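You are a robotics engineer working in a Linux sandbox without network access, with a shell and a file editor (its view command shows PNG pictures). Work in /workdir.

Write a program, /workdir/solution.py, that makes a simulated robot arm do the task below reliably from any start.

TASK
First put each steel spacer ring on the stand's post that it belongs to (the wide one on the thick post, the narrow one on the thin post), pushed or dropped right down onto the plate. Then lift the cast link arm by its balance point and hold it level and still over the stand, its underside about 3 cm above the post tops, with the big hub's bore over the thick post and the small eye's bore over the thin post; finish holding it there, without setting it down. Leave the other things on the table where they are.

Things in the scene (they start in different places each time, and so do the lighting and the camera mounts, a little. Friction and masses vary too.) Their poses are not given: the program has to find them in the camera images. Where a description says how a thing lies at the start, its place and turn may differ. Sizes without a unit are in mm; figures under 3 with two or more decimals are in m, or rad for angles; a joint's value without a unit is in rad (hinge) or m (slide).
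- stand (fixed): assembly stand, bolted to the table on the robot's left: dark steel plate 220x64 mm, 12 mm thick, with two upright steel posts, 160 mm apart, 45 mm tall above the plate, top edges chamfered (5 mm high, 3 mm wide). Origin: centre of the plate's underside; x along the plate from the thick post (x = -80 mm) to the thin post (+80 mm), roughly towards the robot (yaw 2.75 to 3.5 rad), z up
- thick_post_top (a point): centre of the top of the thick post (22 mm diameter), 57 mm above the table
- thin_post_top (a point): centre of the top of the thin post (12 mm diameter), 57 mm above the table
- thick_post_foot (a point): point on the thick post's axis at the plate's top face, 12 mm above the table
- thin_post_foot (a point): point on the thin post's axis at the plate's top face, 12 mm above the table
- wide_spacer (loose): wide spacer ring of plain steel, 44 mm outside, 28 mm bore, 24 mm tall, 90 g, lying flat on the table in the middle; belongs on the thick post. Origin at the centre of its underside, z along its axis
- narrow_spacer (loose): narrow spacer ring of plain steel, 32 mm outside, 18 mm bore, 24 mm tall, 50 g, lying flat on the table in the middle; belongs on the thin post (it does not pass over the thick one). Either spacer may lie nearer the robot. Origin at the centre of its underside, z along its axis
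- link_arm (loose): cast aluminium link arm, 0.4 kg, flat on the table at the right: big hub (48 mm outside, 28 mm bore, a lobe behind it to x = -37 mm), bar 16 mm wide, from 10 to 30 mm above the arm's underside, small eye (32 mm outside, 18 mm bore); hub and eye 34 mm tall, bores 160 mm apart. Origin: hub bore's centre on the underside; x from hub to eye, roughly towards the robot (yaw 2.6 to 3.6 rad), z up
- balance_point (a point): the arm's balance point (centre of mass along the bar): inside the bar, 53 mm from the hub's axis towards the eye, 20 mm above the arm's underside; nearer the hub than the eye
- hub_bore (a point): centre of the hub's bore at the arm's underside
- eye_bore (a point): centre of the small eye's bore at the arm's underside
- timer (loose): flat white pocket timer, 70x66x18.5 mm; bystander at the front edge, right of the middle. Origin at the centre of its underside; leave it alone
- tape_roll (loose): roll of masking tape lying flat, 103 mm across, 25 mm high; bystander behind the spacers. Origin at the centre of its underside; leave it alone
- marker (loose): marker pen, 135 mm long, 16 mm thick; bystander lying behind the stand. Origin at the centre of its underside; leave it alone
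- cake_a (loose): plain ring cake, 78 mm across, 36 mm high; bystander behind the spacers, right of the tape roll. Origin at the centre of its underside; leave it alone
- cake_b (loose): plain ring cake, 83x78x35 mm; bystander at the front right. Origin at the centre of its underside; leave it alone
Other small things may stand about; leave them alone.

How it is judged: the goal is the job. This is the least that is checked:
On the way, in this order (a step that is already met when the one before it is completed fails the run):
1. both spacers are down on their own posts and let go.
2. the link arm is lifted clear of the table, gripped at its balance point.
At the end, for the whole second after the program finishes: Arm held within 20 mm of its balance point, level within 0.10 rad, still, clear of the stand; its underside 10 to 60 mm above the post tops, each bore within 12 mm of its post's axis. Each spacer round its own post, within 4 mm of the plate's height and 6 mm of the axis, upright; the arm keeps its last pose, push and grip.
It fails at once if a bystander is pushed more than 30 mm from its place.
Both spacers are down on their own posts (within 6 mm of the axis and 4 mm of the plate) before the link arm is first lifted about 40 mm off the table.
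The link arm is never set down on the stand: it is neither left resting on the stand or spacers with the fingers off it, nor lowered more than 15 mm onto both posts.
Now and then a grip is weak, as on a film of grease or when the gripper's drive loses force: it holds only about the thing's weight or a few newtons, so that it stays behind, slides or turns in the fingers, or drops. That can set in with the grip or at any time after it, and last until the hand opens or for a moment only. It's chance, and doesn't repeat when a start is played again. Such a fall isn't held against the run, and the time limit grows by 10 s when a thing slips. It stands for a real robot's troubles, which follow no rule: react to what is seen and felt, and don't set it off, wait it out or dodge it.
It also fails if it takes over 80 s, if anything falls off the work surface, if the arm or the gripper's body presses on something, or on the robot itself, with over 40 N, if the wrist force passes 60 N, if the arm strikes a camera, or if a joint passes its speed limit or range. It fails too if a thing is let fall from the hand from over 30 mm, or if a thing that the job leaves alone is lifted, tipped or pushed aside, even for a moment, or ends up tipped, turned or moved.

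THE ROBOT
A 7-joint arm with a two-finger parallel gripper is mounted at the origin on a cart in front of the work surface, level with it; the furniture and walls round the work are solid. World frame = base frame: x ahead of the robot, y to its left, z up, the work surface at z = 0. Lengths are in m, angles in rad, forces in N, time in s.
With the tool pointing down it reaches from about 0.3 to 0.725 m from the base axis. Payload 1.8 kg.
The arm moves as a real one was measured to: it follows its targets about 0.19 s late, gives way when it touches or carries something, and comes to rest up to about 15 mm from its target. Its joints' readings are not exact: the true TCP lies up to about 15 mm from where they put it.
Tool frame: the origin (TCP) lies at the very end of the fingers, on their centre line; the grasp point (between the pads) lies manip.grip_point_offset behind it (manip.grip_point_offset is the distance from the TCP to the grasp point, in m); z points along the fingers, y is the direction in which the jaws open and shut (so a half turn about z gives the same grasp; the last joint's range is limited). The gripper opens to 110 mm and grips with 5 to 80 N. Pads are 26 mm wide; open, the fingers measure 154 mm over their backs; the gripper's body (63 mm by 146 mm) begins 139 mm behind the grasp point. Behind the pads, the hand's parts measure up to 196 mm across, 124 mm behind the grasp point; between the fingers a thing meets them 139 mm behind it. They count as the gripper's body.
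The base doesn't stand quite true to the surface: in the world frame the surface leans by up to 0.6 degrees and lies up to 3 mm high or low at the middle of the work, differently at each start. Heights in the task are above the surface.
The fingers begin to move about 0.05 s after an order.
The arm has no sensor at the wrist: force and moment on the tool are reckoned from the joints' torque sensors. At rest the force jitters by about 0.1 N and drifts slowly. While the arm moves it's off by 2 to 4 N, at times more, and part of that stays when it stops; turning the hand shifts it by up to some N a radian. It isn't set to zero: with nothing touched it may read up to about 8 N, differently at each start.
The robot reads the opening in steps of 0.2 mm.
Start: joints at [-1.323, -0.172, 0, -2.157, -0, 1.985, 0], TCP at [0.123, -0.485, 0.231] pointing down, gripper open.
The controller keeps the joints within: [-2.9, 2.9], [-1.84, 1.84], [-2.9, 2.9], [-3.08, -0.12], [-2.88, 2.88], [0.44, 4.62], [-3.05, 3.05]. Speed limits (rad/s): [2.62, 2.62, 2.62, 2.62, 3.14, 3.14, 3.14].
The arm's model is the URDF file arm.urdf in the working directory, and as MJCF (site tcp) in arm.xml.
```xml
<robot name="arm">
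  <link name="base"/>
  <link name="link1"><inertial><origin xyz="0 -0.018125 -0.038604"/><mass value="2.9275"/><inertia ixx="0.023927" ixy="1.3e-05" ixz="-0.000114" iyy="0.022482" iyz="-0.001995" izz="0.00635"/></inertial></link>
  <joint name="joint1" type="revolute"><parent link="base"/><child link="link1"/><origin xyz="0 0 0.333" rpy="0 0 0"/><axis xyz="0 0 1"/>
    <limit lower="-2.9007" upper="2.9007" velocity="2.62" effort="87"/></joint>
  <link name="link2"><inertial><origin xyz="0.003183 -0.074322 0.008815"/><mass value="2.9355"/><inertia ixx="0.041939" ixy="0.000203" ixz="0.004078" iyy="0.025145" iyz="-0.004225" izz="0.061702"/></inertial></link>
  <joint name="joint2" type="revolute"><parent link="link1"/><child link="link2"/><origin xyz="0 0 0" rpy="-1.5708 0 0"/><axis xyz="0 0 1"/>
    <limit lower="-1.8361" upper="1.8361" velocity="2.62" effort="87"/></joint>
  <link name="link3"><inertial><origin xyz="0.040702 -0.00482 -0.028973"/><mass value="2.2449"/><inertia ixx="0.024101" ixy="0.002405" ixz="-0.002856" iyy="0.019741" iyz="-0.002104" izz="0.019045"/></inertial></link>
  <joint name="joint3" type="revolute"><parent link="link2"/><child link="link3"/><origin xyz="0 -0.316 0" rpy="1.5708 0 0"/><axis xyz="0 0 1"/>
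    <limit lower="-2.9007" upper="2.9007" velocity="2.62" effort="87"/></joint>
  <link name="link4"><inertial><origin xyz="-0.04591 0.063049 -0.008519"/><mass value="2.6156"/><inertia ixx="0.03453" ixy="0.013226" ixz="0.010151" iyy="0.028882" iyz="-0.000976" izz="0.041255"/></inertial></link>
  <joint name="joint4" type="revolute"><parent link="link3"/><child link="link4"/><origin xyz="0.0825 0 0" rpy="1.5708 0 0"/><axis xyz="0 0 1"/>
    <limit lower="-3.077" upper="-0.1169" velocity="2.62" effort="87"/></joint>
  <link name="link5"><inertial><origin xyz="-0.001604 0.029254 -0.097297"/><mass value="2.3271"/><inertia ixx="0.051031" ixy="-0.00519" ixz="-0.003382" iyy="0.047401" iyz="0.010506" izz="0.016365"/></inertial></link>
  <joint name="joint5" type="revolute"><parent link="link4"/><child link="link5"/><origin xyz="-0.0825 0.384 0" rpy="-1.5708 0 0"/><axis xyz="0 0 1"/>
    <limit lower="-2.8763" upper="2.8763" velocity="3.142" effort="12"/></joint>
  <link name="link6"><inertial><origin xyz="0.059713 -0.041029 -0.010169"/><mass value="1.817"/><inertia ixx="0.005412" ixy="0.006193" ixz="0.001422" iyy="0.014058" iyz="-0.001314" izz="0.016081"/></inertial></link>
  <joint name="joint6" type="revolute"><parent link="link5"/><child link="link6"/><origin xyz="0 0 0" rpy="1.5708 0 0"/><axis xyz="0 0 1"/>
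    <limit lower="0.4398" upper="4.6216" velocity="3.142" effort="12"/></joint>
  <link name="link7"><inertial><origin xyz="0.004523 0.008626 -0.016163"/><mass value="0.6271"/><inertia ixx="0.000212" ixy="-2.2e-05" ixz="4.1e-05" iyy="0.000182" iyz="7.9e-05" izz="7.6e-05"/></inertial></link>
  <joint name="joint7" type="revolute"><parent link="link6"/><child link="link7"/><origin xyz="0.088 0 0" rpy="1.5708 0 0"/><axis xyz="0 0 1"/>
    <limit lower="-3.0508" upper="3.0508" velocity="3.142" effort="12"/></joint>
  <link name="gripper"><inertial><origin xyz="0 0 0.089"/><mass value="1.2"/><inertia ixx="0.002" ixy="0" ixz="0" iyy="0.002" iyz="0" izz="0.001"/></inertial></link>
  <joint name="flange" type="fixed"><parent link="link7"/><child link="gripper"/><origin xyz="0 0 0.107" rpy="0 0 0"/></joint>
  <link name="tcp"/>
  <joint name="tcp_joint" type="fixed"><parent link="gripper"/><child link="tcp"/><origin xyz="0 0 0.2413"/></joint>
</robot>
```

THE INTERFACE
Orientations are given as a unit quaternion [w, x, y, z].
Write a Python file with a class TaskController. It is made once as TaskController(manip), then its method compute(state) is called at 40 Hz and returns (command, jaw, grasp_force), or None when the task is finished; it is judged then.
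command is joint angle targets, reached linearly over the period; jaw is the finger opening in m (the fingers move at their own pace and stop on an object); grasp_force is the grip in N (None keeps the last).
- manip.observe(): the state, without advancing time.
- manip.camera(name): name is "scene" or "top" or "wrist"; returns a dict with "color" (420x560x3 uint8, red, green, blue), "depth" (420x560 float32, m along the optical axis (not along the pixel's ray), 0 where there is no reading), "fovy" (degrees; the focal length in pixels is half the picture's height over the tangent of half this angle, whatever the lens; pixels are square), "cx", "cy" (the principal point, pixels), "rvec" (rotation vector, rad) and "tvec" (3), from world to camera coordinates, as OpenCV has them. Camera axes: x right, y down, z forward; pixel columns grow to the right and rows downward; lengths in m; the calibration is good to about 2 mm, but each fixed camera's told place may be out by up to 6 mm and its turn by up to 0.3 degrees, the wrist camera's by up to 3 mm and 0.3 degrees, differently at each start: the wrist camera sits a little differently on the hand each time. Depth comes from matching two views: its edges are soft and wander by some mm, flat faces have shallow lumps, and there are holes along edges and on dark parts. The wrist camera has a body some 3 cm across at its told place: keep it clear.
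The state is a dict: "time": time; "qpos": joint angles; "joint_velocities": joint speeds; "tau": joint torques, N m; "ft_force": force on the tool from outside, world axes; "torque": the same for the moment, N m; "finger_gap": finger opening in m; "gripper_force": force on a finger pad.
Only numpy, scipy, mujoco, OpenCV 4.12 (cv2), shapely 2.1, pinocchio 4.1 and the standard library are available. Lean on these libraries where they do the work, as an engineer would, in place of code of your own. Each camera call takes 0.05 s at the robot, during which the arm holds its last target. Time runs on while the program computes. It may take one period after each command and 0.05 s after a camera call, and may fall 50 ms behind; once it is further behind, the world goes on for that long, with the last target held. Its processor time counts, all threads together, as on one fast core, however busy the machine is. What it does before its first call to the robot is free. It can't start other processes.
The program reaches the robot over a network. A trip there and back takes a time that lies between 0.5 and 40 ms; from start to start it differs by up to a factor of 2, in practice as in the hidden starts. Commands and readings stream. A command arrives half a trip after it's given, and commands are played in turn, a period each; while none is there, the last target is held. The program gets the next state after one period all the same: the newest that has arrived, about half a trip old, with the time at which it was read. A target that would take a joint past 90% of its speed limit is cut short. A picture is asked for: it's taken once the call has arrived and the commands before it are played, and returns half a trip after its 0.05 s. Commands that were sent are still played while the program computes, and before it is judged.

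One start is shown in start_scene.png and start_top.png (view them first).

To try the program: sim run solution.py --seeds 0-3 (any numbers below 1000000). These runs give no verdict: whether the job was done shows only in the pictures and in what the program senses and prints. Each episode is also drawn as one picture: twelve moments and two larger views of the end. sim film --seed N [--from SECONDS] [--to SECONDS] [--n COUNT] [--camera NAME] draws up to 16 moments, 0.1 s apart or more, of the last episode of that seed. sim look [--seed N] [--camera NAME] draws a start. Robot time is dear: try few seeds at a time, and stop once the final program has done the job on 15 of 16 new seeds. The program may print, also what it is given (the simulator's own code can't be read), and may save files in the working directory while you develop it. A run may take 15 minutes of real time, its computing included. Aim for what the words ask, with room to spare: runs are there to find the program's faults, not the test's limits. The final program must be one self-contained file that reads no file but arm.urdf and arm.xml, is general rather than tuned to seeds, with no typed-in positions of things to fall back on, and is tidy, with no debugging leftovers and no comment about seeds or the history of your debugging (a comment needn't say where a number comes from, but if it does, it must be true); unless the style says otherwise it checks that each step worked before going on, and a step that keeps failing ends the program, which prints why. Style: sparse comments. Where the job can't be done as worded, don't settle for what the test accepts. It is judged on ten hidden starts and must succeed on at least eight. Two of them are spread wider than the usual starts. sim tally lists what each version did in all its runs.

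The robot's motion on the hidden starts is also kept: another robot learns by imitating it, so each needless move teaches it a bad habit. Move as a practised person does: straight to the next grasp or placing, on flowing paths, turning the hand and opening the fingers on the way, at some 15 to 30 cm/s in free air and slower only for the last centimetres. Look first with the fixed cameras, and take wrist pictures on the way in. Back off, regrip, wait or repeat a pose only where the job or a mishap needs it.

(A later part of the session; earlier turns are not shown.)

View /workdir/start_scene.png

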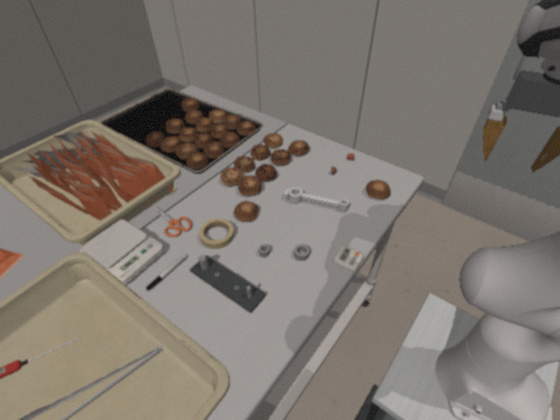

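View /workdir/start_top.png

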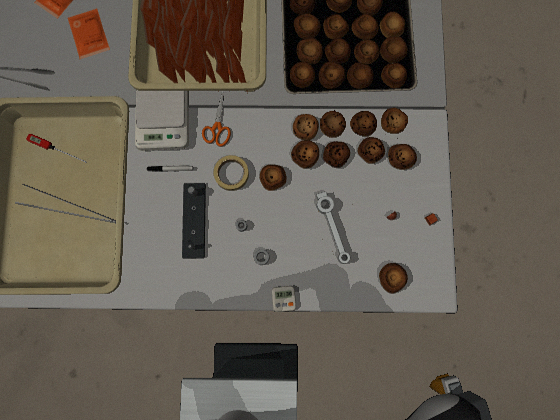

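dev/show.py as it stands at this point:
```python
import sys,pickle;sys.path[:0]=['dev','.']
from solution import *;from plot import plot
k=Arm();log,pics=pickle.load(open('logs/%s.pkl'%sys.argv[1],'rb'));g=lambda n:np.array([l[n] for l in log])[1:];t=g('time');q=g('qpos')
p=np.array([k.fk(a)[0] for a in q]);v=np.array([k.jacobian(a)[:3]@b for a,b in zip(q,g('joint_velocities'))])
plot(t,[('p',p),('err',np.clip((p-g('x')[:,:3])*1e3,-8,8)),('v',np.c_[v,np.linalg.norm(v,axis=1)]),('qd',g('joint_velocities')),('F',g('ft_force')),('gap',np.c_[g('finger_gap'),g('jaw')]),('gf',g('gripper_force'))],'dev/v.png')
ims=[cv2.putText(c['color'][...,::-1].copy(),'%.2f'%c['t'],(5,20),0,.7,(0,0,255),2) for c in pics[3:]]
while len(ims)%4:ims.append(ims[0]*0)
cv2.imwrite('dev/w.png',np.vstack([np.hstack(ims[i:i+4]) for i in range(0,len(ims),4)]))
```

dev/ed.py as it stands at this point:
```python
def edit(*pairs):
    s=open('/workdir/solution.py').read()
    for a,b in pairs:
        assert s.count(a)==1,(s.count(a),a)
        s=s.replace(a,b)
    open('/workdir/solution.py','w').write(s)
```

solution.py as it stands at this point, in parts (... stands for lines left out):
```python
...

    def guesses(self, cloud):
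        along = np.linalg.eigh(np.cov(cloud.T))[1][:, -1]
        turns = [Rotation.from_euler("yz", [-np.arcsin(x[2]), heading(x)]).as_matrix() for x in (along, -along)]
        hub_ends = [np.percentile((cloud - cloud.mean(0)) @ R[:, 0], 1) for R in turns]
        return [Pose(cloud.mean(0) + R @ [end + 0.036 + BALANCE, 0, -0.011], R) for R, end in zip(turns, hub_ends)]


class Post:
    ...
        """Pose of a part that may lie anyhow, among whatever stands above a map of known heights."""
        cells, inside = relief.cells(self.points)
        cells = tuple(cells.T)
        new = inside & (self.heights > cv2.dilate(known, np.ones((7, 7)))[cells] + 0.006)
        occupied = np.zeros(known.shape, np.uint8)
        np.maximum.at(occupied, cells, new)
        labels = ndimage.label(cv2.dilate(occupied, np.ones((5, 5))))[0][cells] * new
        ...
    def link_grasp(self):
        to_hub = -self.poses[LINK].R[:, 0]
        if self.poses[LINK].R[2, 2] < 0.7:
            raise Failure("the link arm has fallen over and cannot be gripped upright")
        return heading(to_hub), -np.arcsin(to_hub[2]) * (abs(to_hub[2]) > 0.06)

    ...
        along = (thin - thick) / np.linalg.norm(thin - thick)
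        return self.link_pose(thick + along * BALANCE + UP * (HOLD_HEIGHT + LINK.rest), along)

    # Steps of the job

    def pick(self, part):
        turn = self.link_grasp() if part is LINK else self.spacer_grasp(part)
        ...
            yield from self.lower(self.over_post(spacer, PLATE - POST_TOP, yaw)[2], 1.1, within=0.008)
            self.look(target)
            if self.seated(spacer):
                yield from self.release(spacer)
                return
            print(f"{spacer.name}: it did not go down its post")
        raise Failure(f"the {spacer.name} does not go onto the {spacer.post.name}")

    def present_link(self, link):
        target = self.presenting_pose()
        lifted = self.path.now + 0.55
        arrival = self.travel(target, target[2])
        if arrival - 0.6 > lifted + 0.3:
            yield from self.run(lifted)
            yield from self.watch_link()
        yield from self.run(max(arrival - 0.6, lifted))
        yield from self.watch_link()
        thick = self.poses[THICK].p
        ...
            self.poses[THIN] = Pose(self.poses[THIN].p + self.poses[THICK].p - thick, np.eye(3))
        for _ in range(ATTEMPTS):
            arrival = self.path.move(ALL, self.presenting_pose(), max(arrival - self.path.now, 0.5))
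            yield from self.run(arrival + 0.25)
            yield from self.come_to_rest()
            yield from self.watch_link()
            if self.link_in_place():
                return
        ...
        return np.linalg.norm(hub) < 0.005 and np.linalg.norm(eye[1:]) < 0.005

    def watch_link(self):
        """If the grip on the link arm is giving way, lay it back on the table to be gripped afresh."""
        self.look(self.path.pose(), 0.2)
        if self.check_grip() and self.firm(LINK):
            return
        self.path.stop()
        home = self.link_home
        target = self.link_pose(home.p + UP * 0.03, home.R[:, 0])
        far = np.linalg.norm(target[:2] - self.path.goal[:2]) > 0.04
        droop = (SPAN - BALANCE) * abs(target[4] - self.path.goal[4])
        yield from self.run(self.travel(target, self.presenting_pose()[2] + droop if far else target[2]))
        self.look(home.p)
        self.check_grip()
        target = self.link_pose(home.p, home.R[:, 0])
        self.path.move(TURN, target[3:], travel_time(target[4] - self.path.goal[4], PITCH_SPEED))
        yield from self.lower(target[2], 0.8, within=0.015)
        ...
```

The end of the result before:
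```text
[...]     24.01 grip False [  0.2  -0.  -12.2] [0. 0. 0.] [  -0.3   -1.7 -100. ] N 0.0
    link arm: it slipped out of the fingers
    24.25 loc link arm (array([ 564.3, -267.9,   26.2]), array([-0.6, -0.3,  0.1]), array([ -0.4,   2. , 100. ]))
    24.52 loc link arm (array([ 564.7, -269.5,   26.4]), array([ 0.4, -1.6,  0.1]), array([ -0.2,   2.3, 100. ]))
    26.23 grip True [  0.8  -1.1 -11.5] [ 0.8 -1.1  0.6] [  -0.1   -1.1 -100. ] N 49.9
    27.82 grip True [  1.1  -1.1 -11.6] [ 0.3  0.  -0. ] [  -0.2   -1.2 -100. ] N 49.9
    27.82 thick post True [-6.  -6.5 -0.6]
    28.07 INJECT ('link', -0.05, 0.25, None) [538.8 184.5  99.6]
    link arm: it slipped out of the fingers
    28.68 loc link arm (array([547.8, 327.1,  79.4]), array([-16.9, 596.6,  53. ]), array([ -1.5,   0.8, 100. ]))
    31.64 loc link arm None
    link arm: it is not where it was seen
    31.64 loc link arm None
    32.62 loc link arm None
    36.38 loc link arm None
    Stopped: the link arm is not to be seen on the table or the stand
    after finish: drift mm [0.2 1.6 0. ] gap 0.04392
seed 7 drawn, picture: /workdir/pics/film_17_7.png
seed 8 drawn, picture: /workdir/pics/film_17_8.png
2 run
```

```bash
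cd /workdir; python dev/show.py d56f; cp dev/v.png dev/v7.png; python -c "
import cv2;a=cv2.imread('dev/w.png');cv2.imwrite('dev/w7.png',a[-1260:])"; python dev/show.py 0b23; python -c "
import cv2;a=cv2.imread('dev/w.png');cv2.imwrite('dev/w.png',a[-1260:])"
```

View /workdir/dev/w.png

View /workdir/dev/w7.png

View /workdir/dev/v.png

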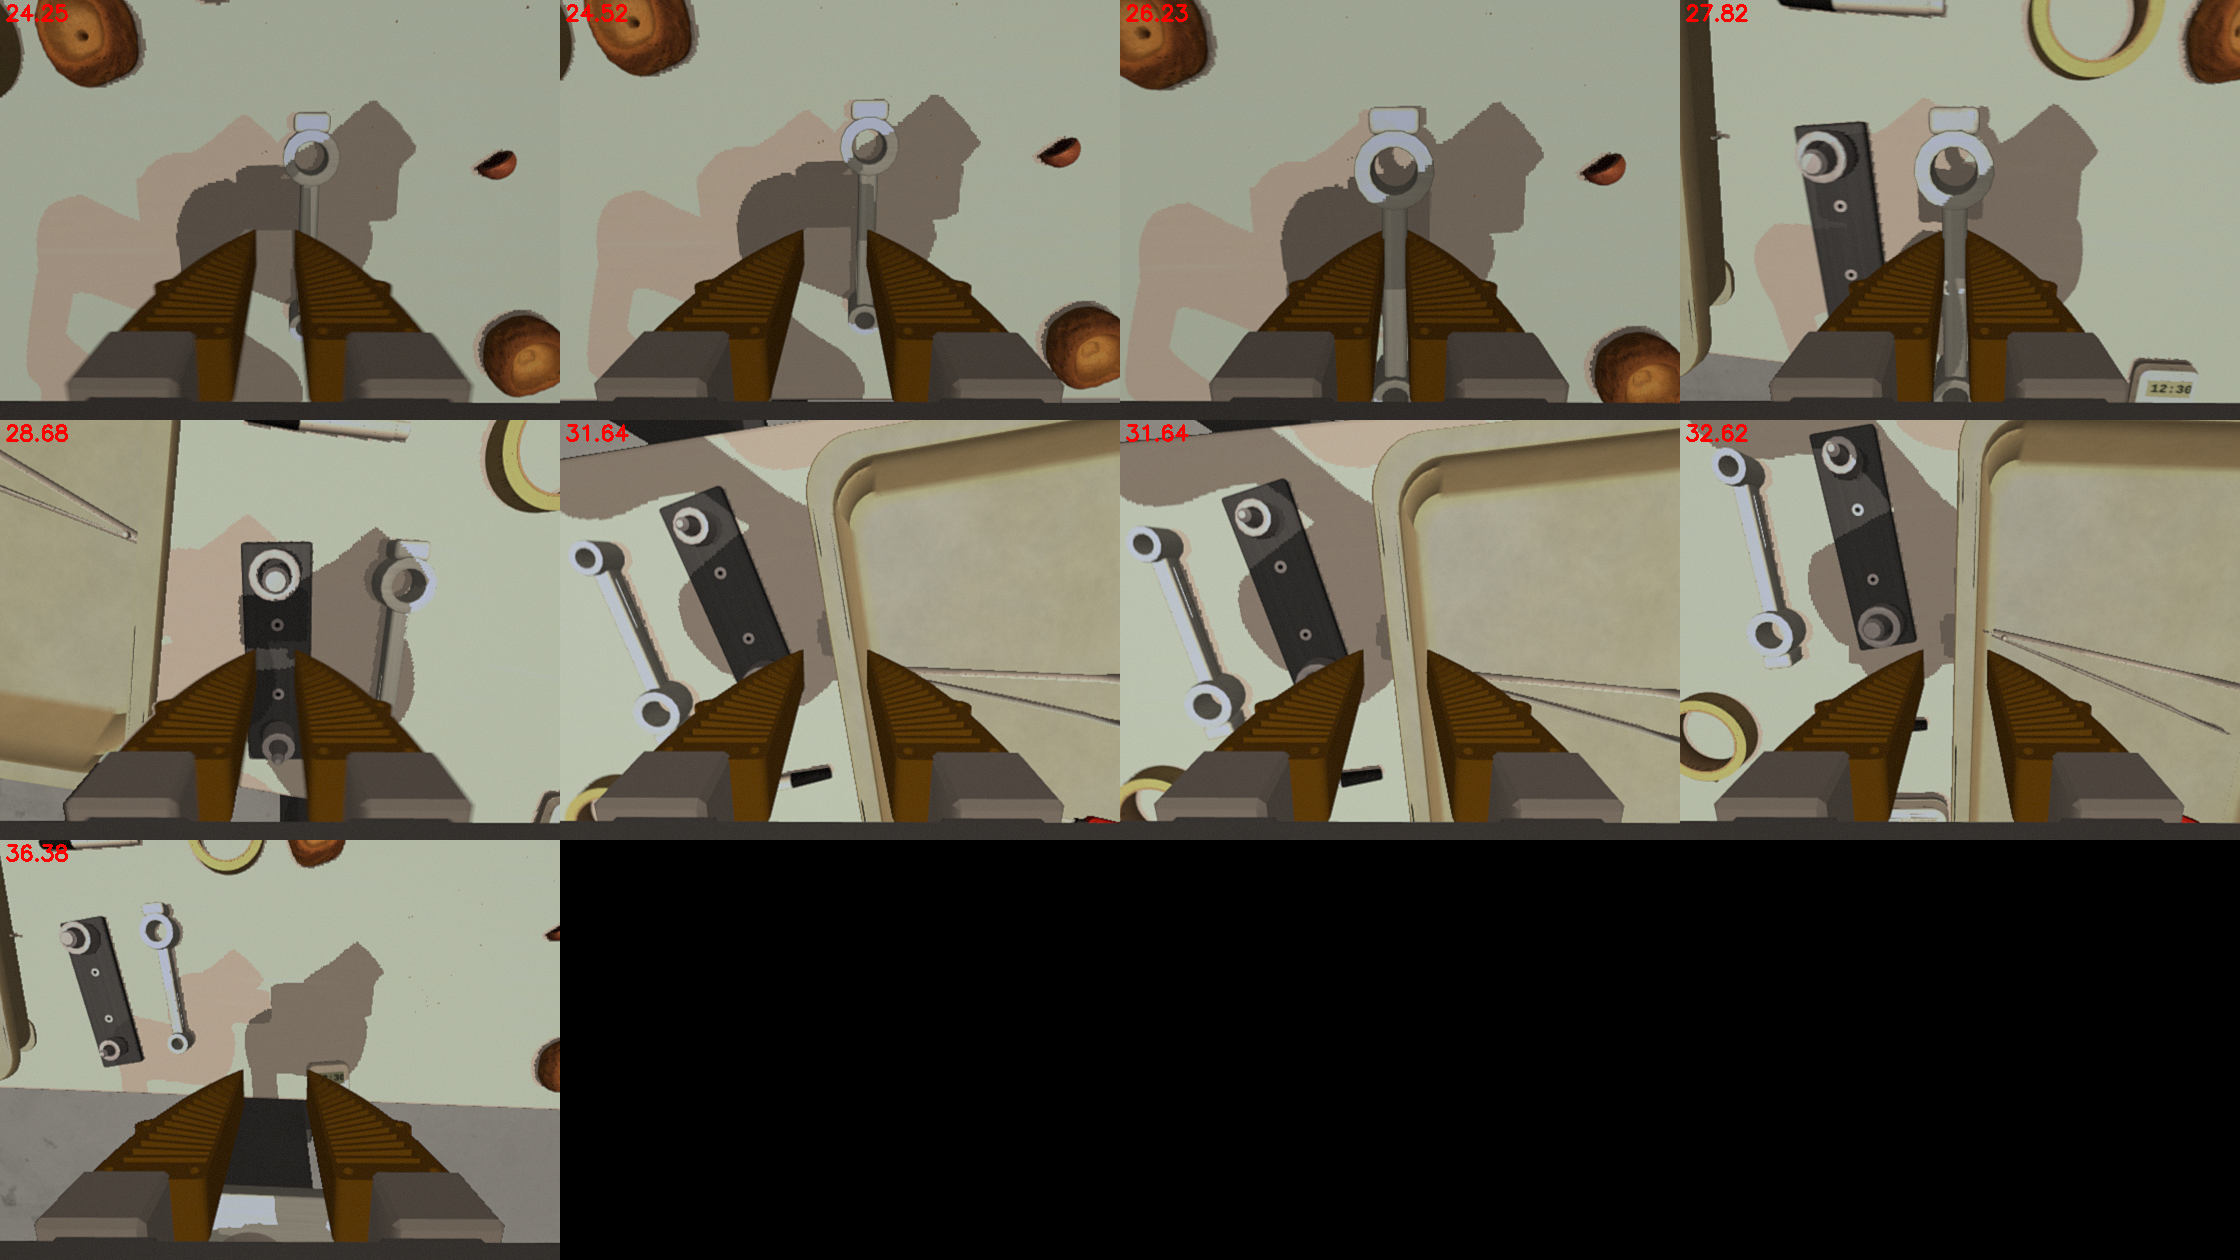

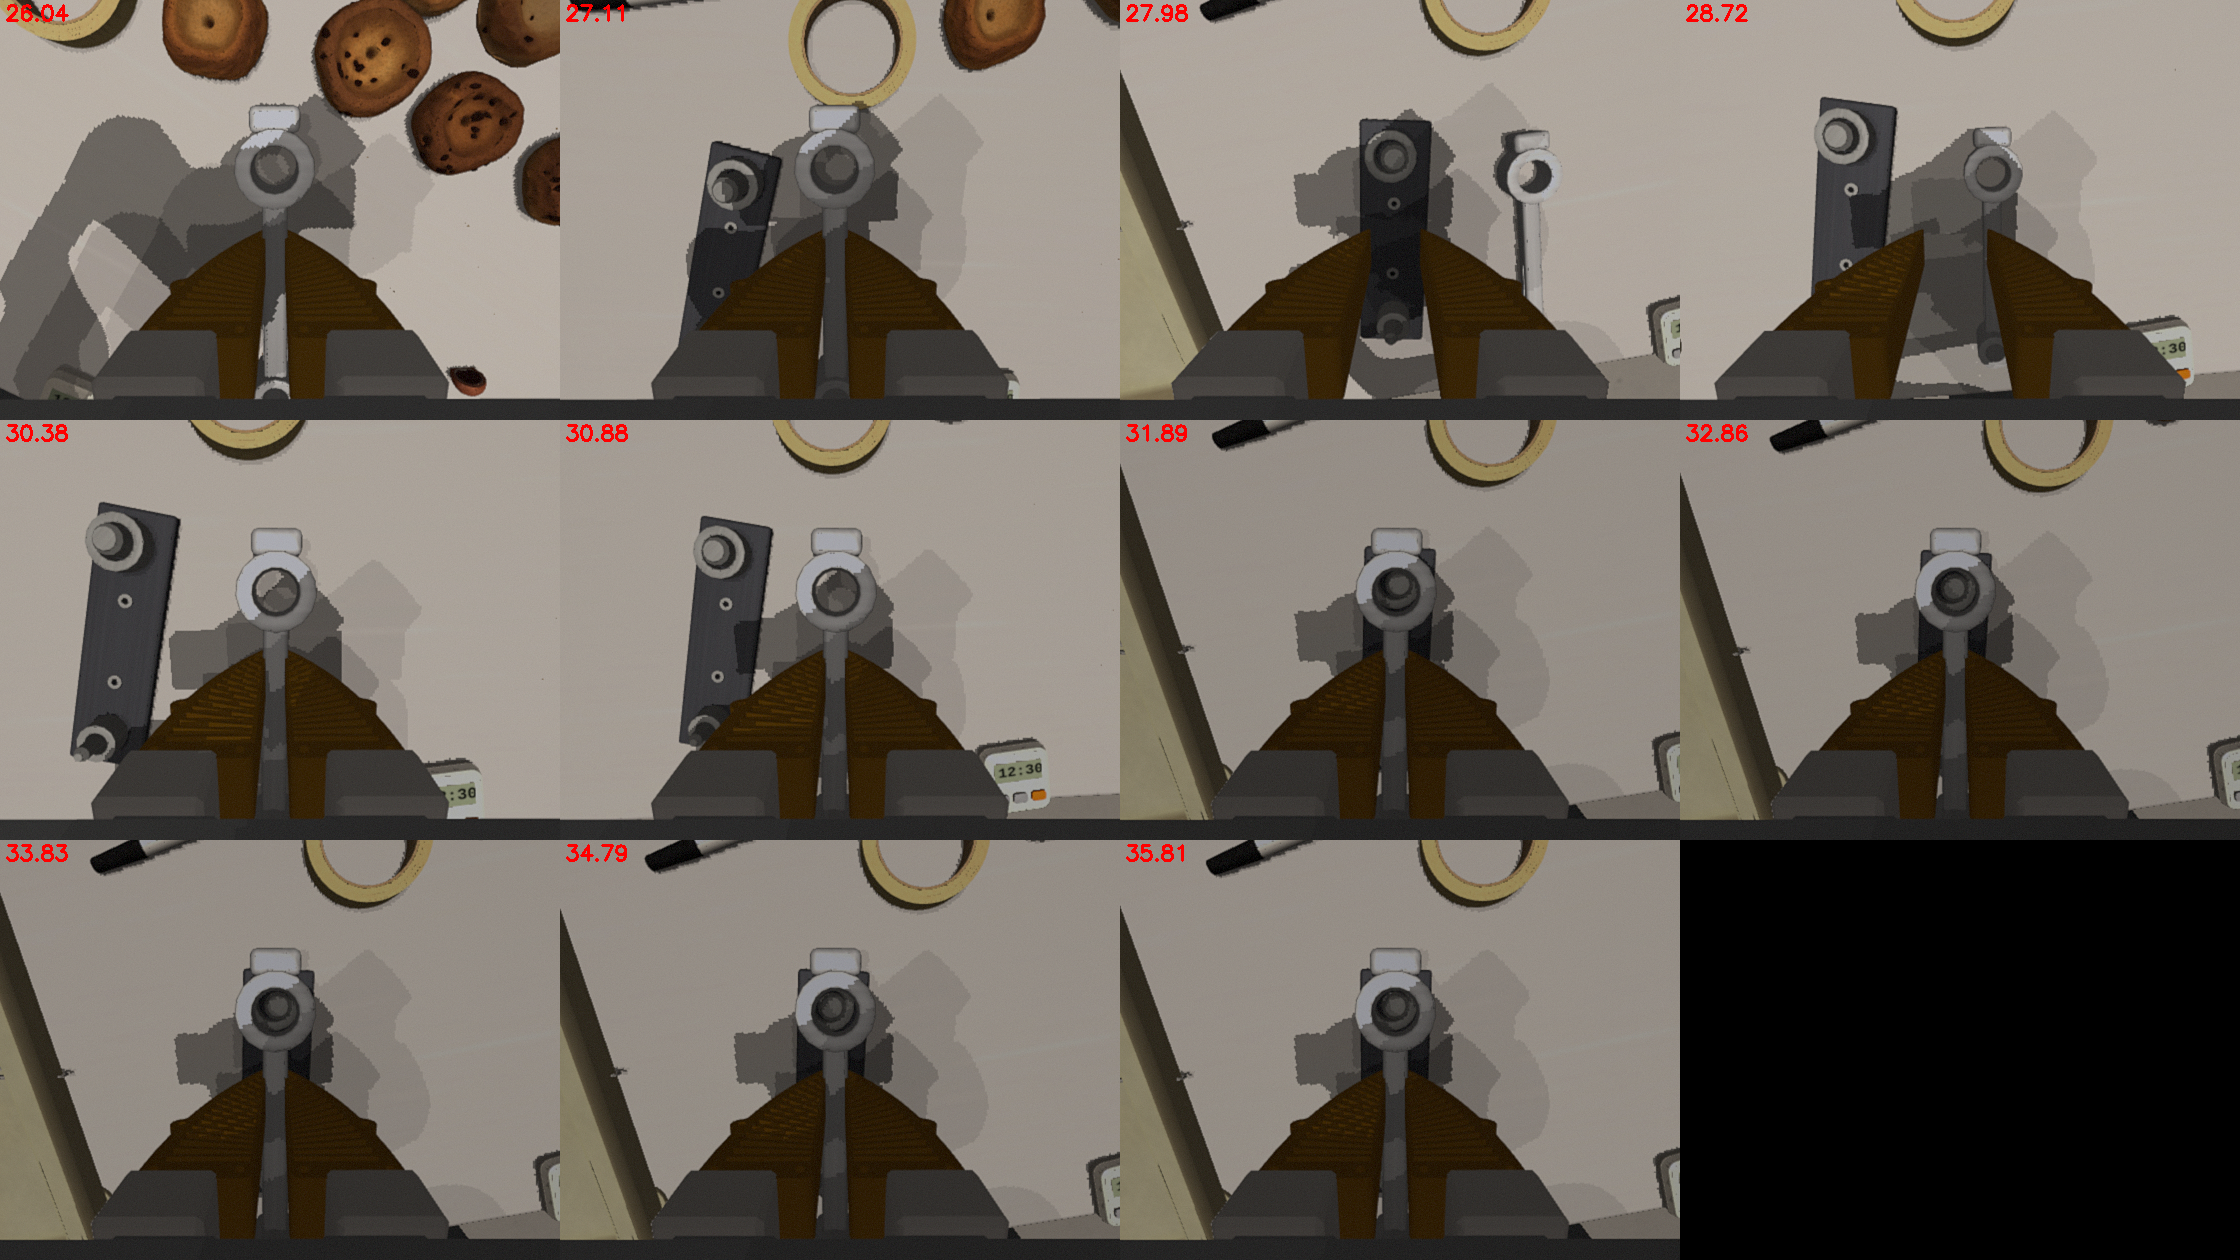

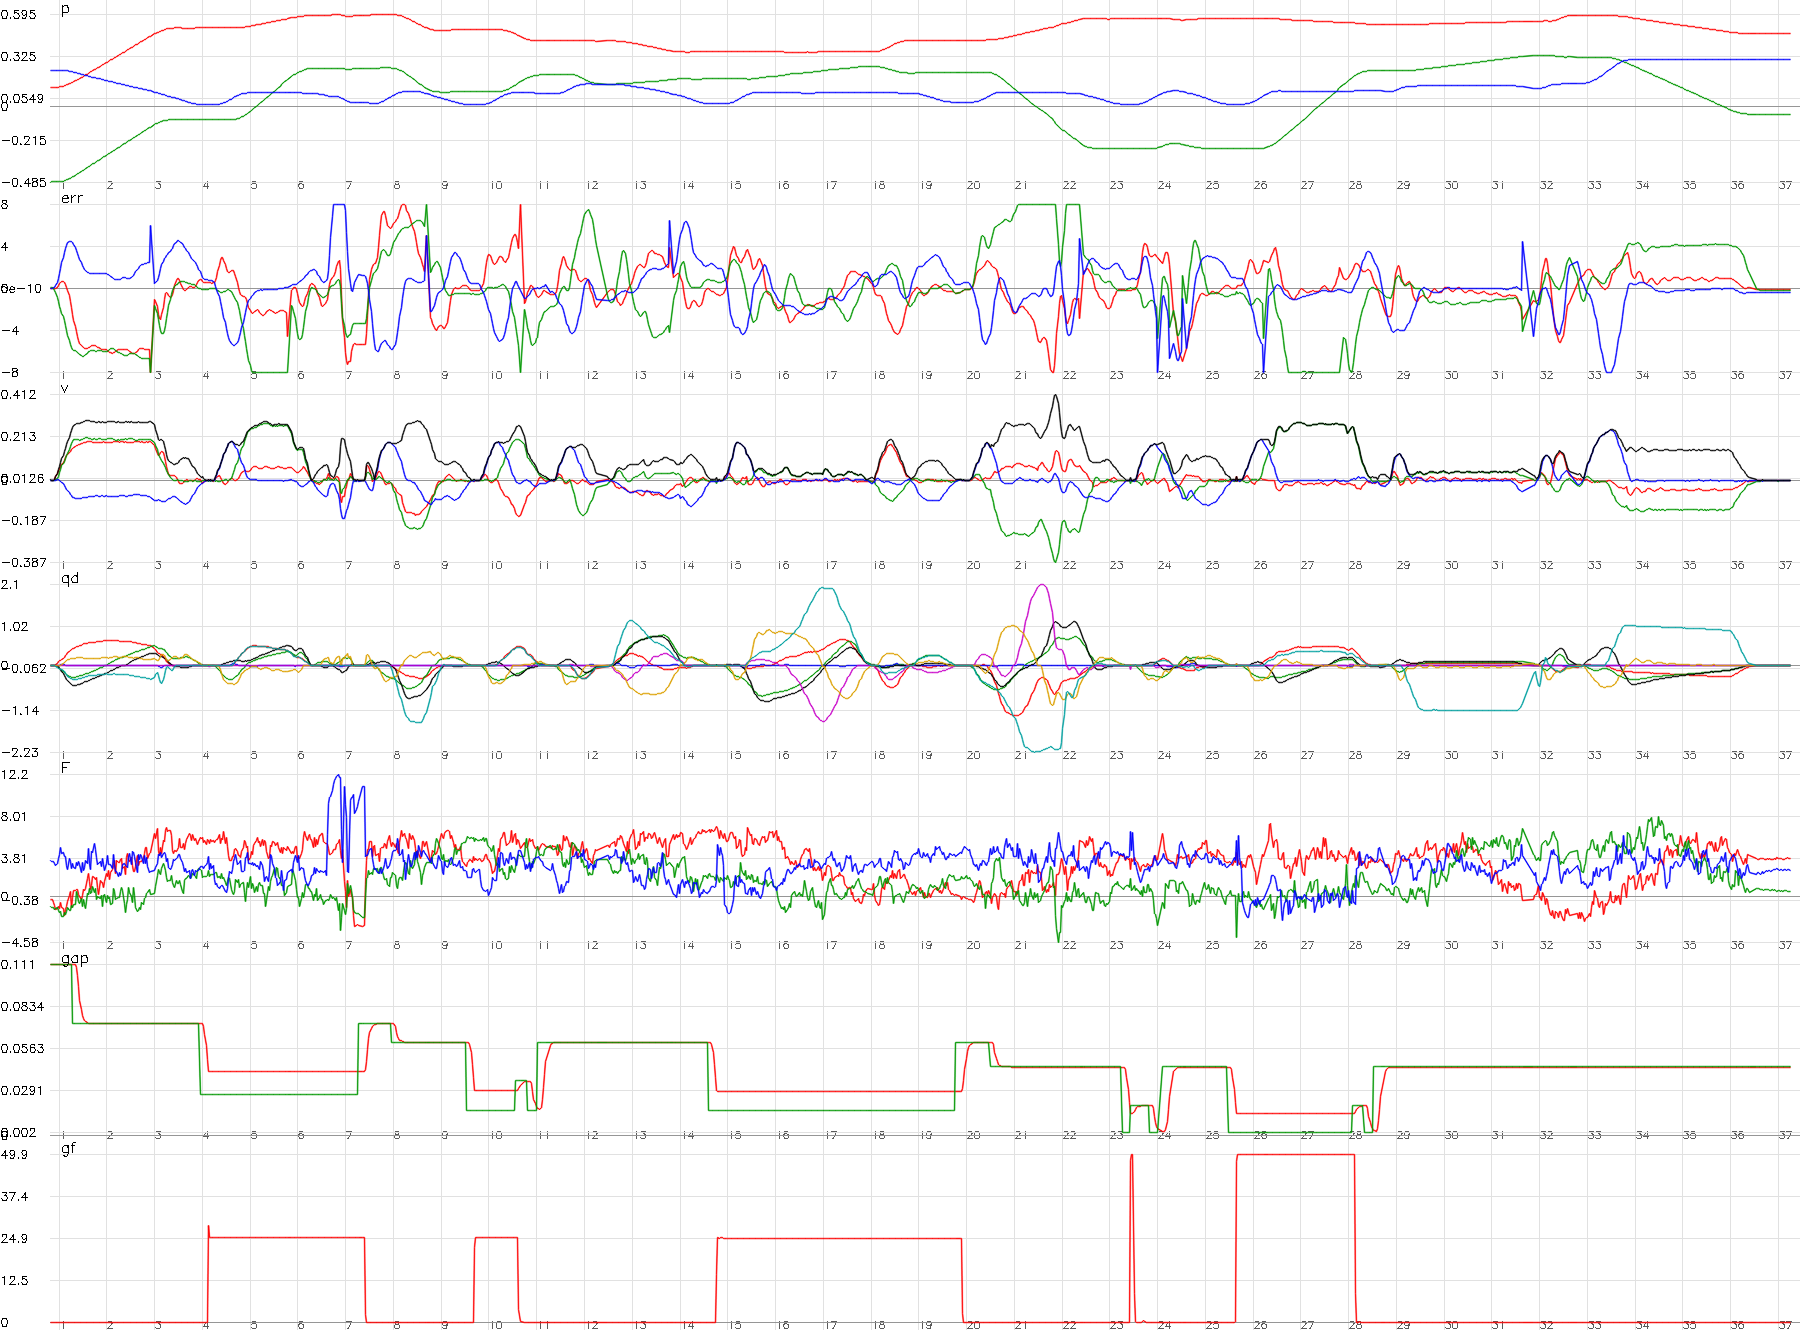

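```bash
cd /workdir; python - <<'E'
import sys;sys.path.insert(0,'dev');from ed import edit
edit(
('''        turns = [Rotation.from_euler("yz", [-np.arcsin(x[2]), heading(x)]).as_matrix() for x in (along, -along)]
        hub_ends = [np.percentile((cloud - cloud.mean(0)) @ R[:, 0], 1) for R in turns]
        return [Pose(cloud.mean(0) + R @ [end + 0.036 + BALANCE, 0, -0.011], R) for R, end in zip(turns, hub_ends)]
''','''        for roll, depth in ((0.0, 0.011), (np.pi, 0.015)):
            for x in (along, -along):
                lobe = np.percentile((cloud - cloud.mean(0)) @ x, 1)
                R = Rotation.from_euler("xyz", [roll, -np.arcsin(x[2]), heading(x)]).as_matrix()
                yield Pose(cloud.mean(0) + (lobe + 0.036 + BALANCE) * x - depth * UP, R)
'''),
('''        new = inside & (self.heights > cv2.dilate(known, np.ones((7, 7)))[cells] + 0.006)
''','''        ground = cv2.dilate(known, np.ones((7, 7)))[cells]
        new = inside & (self.heights > ground + 0.006) & (ground < POST_TOP + 0.01)
'''),
('''"the link arm has fallen over and cannot be gripped upright"''','''"the link arm has landed on its side or upside down"'''),
('''                yield from self.release(spacer)
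                return
''','''                yield from self.release(spacer)
                if tilted:
                    yield from self.run(self.travel(np.r_[self.path.goal[:2], target[2], yaw, 0.0], target[2]))
                return
'''),
('''        target = self.presenting_pose()
        lifted''','''        weak = lambda: not self.firm(link)
        target = self.presenting_pose()
        lifted'''),
('self.run(lifted)','self.run(lifted, weak)'),
('self.run(max(arrival - 0.6, lifted))','self.run(max(arrival - 0.6, lifted), weak)'),
('''            yield from self.run(arrival + 0.25)
            yield from self.come_to_rest()
''','''            if not (yield from self.run(arrival + 0.25, weak)):
                yield from self.come_to_rest()
'''),
('home = self.link_home\n        target','spot = self.clear_spot()\n        target'),
('self.link_pose(home.p + UP * 0.03, home.R[:, 0])','self.link_pose(spot.p + UP * 0.03, spot.R[:, 0])'),
('self.look(home.p)','self.look(spot.p)'),
('self.link_pose(home.p, home.R[:, 0])','self.link_pose(spot.p, spot.R[:, 0])'),
('lay it back on the table','lay it on the table'),
('''    # Steps of the job
''','''    def clear_spot(self):
        """Nearest place to lay the link arm down, on the way back to where it lay."""
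        home, here, heights = self.link_home, self.path.goal, self.surroundings(LINK)
        for x, y, yaw in np.linspace(here[[0, 1, 3]], [*home.p[:2], heading(-home.R[:, 0])], 8):
            spot = self.view.resting(LINK, np.array([x, y]), yaw + np.pi)
            if heights[self.map.footprint(LINK, spot, 0.03)].max() < 0.009:
                return spot
        return home

    # Steps of the job
'''),
)
E
cat > dev/t8.py <<'E'
import sys,glob,pickle,time;sys.path[:0]=['dev','.']
from solution import *
np.set_printoptions(precision=2,suppress=True,linewidth=200)
for i,ts in(('d56f',(24.03,27.98,28.72)),('0b23',(24.25,28.68,31.64,32.62,36.38)),('76e2',(22.89,26.95))):
    log,pics=pickle.load(open(f'logs/{i}.pkl','rb'))
    class M:
        n=0
        def observe(s):return log[0]
        def camera(s,n):s.n+=1;return pics[s.n-1]
    m=M();c=TaskController(m);c.survey();c.look(c.poses[SPACERS[0]].p);c.locate(SPACERS[0]);c.disturbed.add(LINK)
    for s in SPACERS:c.poses[s]=Pose(c.poses[s.post].p-UP*.033,np.eye(3))
    for k,p in enumerate(pics):
        if any(abs(p['t']-t)<.011 for t in ts):
            m.n=k;c.state=dict(finger_gap=p['gap']);c.look(camera_pose(p).p,.3);t=time.process_time();r=c.locate(LINK);print(i,p['t'],r and (r.p*1e3,r.R[:,2]),'%.2f'%(time.process_time()-t))
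    for xy in([.55,.17],[.55,.05],[.55,-.1]):
        c.path.goal[:]=[*xy,.1,0,0];t=time.process_time();print(xy,c.clear_spot().p,c.link_home.p,'%.3f'%(time.process_time()-t))
E
OMP_NUM_THREADS=1 python dev/t8.py
```

```text
d56f 24.0333 (array([ 642.59, -202.18,   26.61]), array([-0.01,  0.01,  1.  ])) 0.04
d56f 27.975 (array([516.56,  25.98,  22.12]), array([ 0.02,  0.  , -1.  ])) 0.10
d56f 28.7167 (array([515.28,  24.59,  20.78]), array([-0.12,  0.01,  0.99])) 0.10
[0.55, 0.17] [ 0.64 -0.19  0.03] [ 0.64 -0.19  0.03] 0.023
[0.55, 0.05] [ 0.64 -0.19  0.03] [ 0.64 -0.19  0.03] 0.023
[0.55, -0.1] [ 0.56 -0.11  0.03] [ 0.64 -0.19  0.03] 0.010
0b23 24.25 (array([ 564.21, -268.75,   26.22]), array([-0.  ,  0.02,  1.  ])) 0.04
0b23 28.675 (array([550.19, 327.83,  79.28]), array([-0.01,  0.02,  1.  ])) 0.12
0b23 31.6417 (array([543.97, 119.82,  21.23]), array([ 0.01,  0.  , -1.  ])) 0.10
0b23 31.6417 (array([543.78, 119.7 ,  21.19]), array([ 0.01,  0.  , -1.  ])) 0.12
0b23 32.6167 (array([544.04, 120.07,  21.05]), array([ 0.01,  0.  , -1.  ])) 0.11
0b23 36.3833 (array([545.05, 112.71,  16.09]), array([ 0.  , -0.03, -1.  ])) 0.10
[0.55, 0.17] [0.55 0.11 0.02] [ 0.57 -0.27  0.02] 0.010
[0.55, 0.05] [ 0.55 -0.04  0.03] [ 0.57 -0.27  0.02] 0.012
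[0.55, -0.1] [ 0.56 -0.17  0.03] [ 0.57 -0.27  0.02] 0.013
76e2 22.8917 (array([598.82, -83.06,  26.7 ]), array([-0.01,  0.  ,  1.  ])) 0.04
76e2 26.95 (array([582.57, 328.18,  83.19]), array([ 0.02, -0.03, -1.  ])) 0.12
76e2 26.95 (array([556.27, 150.6 ,  64.37]), array([-0.02, -0.  ,  1.  ])) 0.04
[0.55, 0.17] [ 0.64 -0.19  0.03] [ 0.64 -0.19  0.03] 0.023
[0.55, 0.05] [ 0.64 -0.19  0.03] [ 0.64 -0.19  0.03] 0.023
[0.55, -0.1] [ 0.56 -0.11  0.03] [ 0.64 -0.19  0.03] 0.010
```

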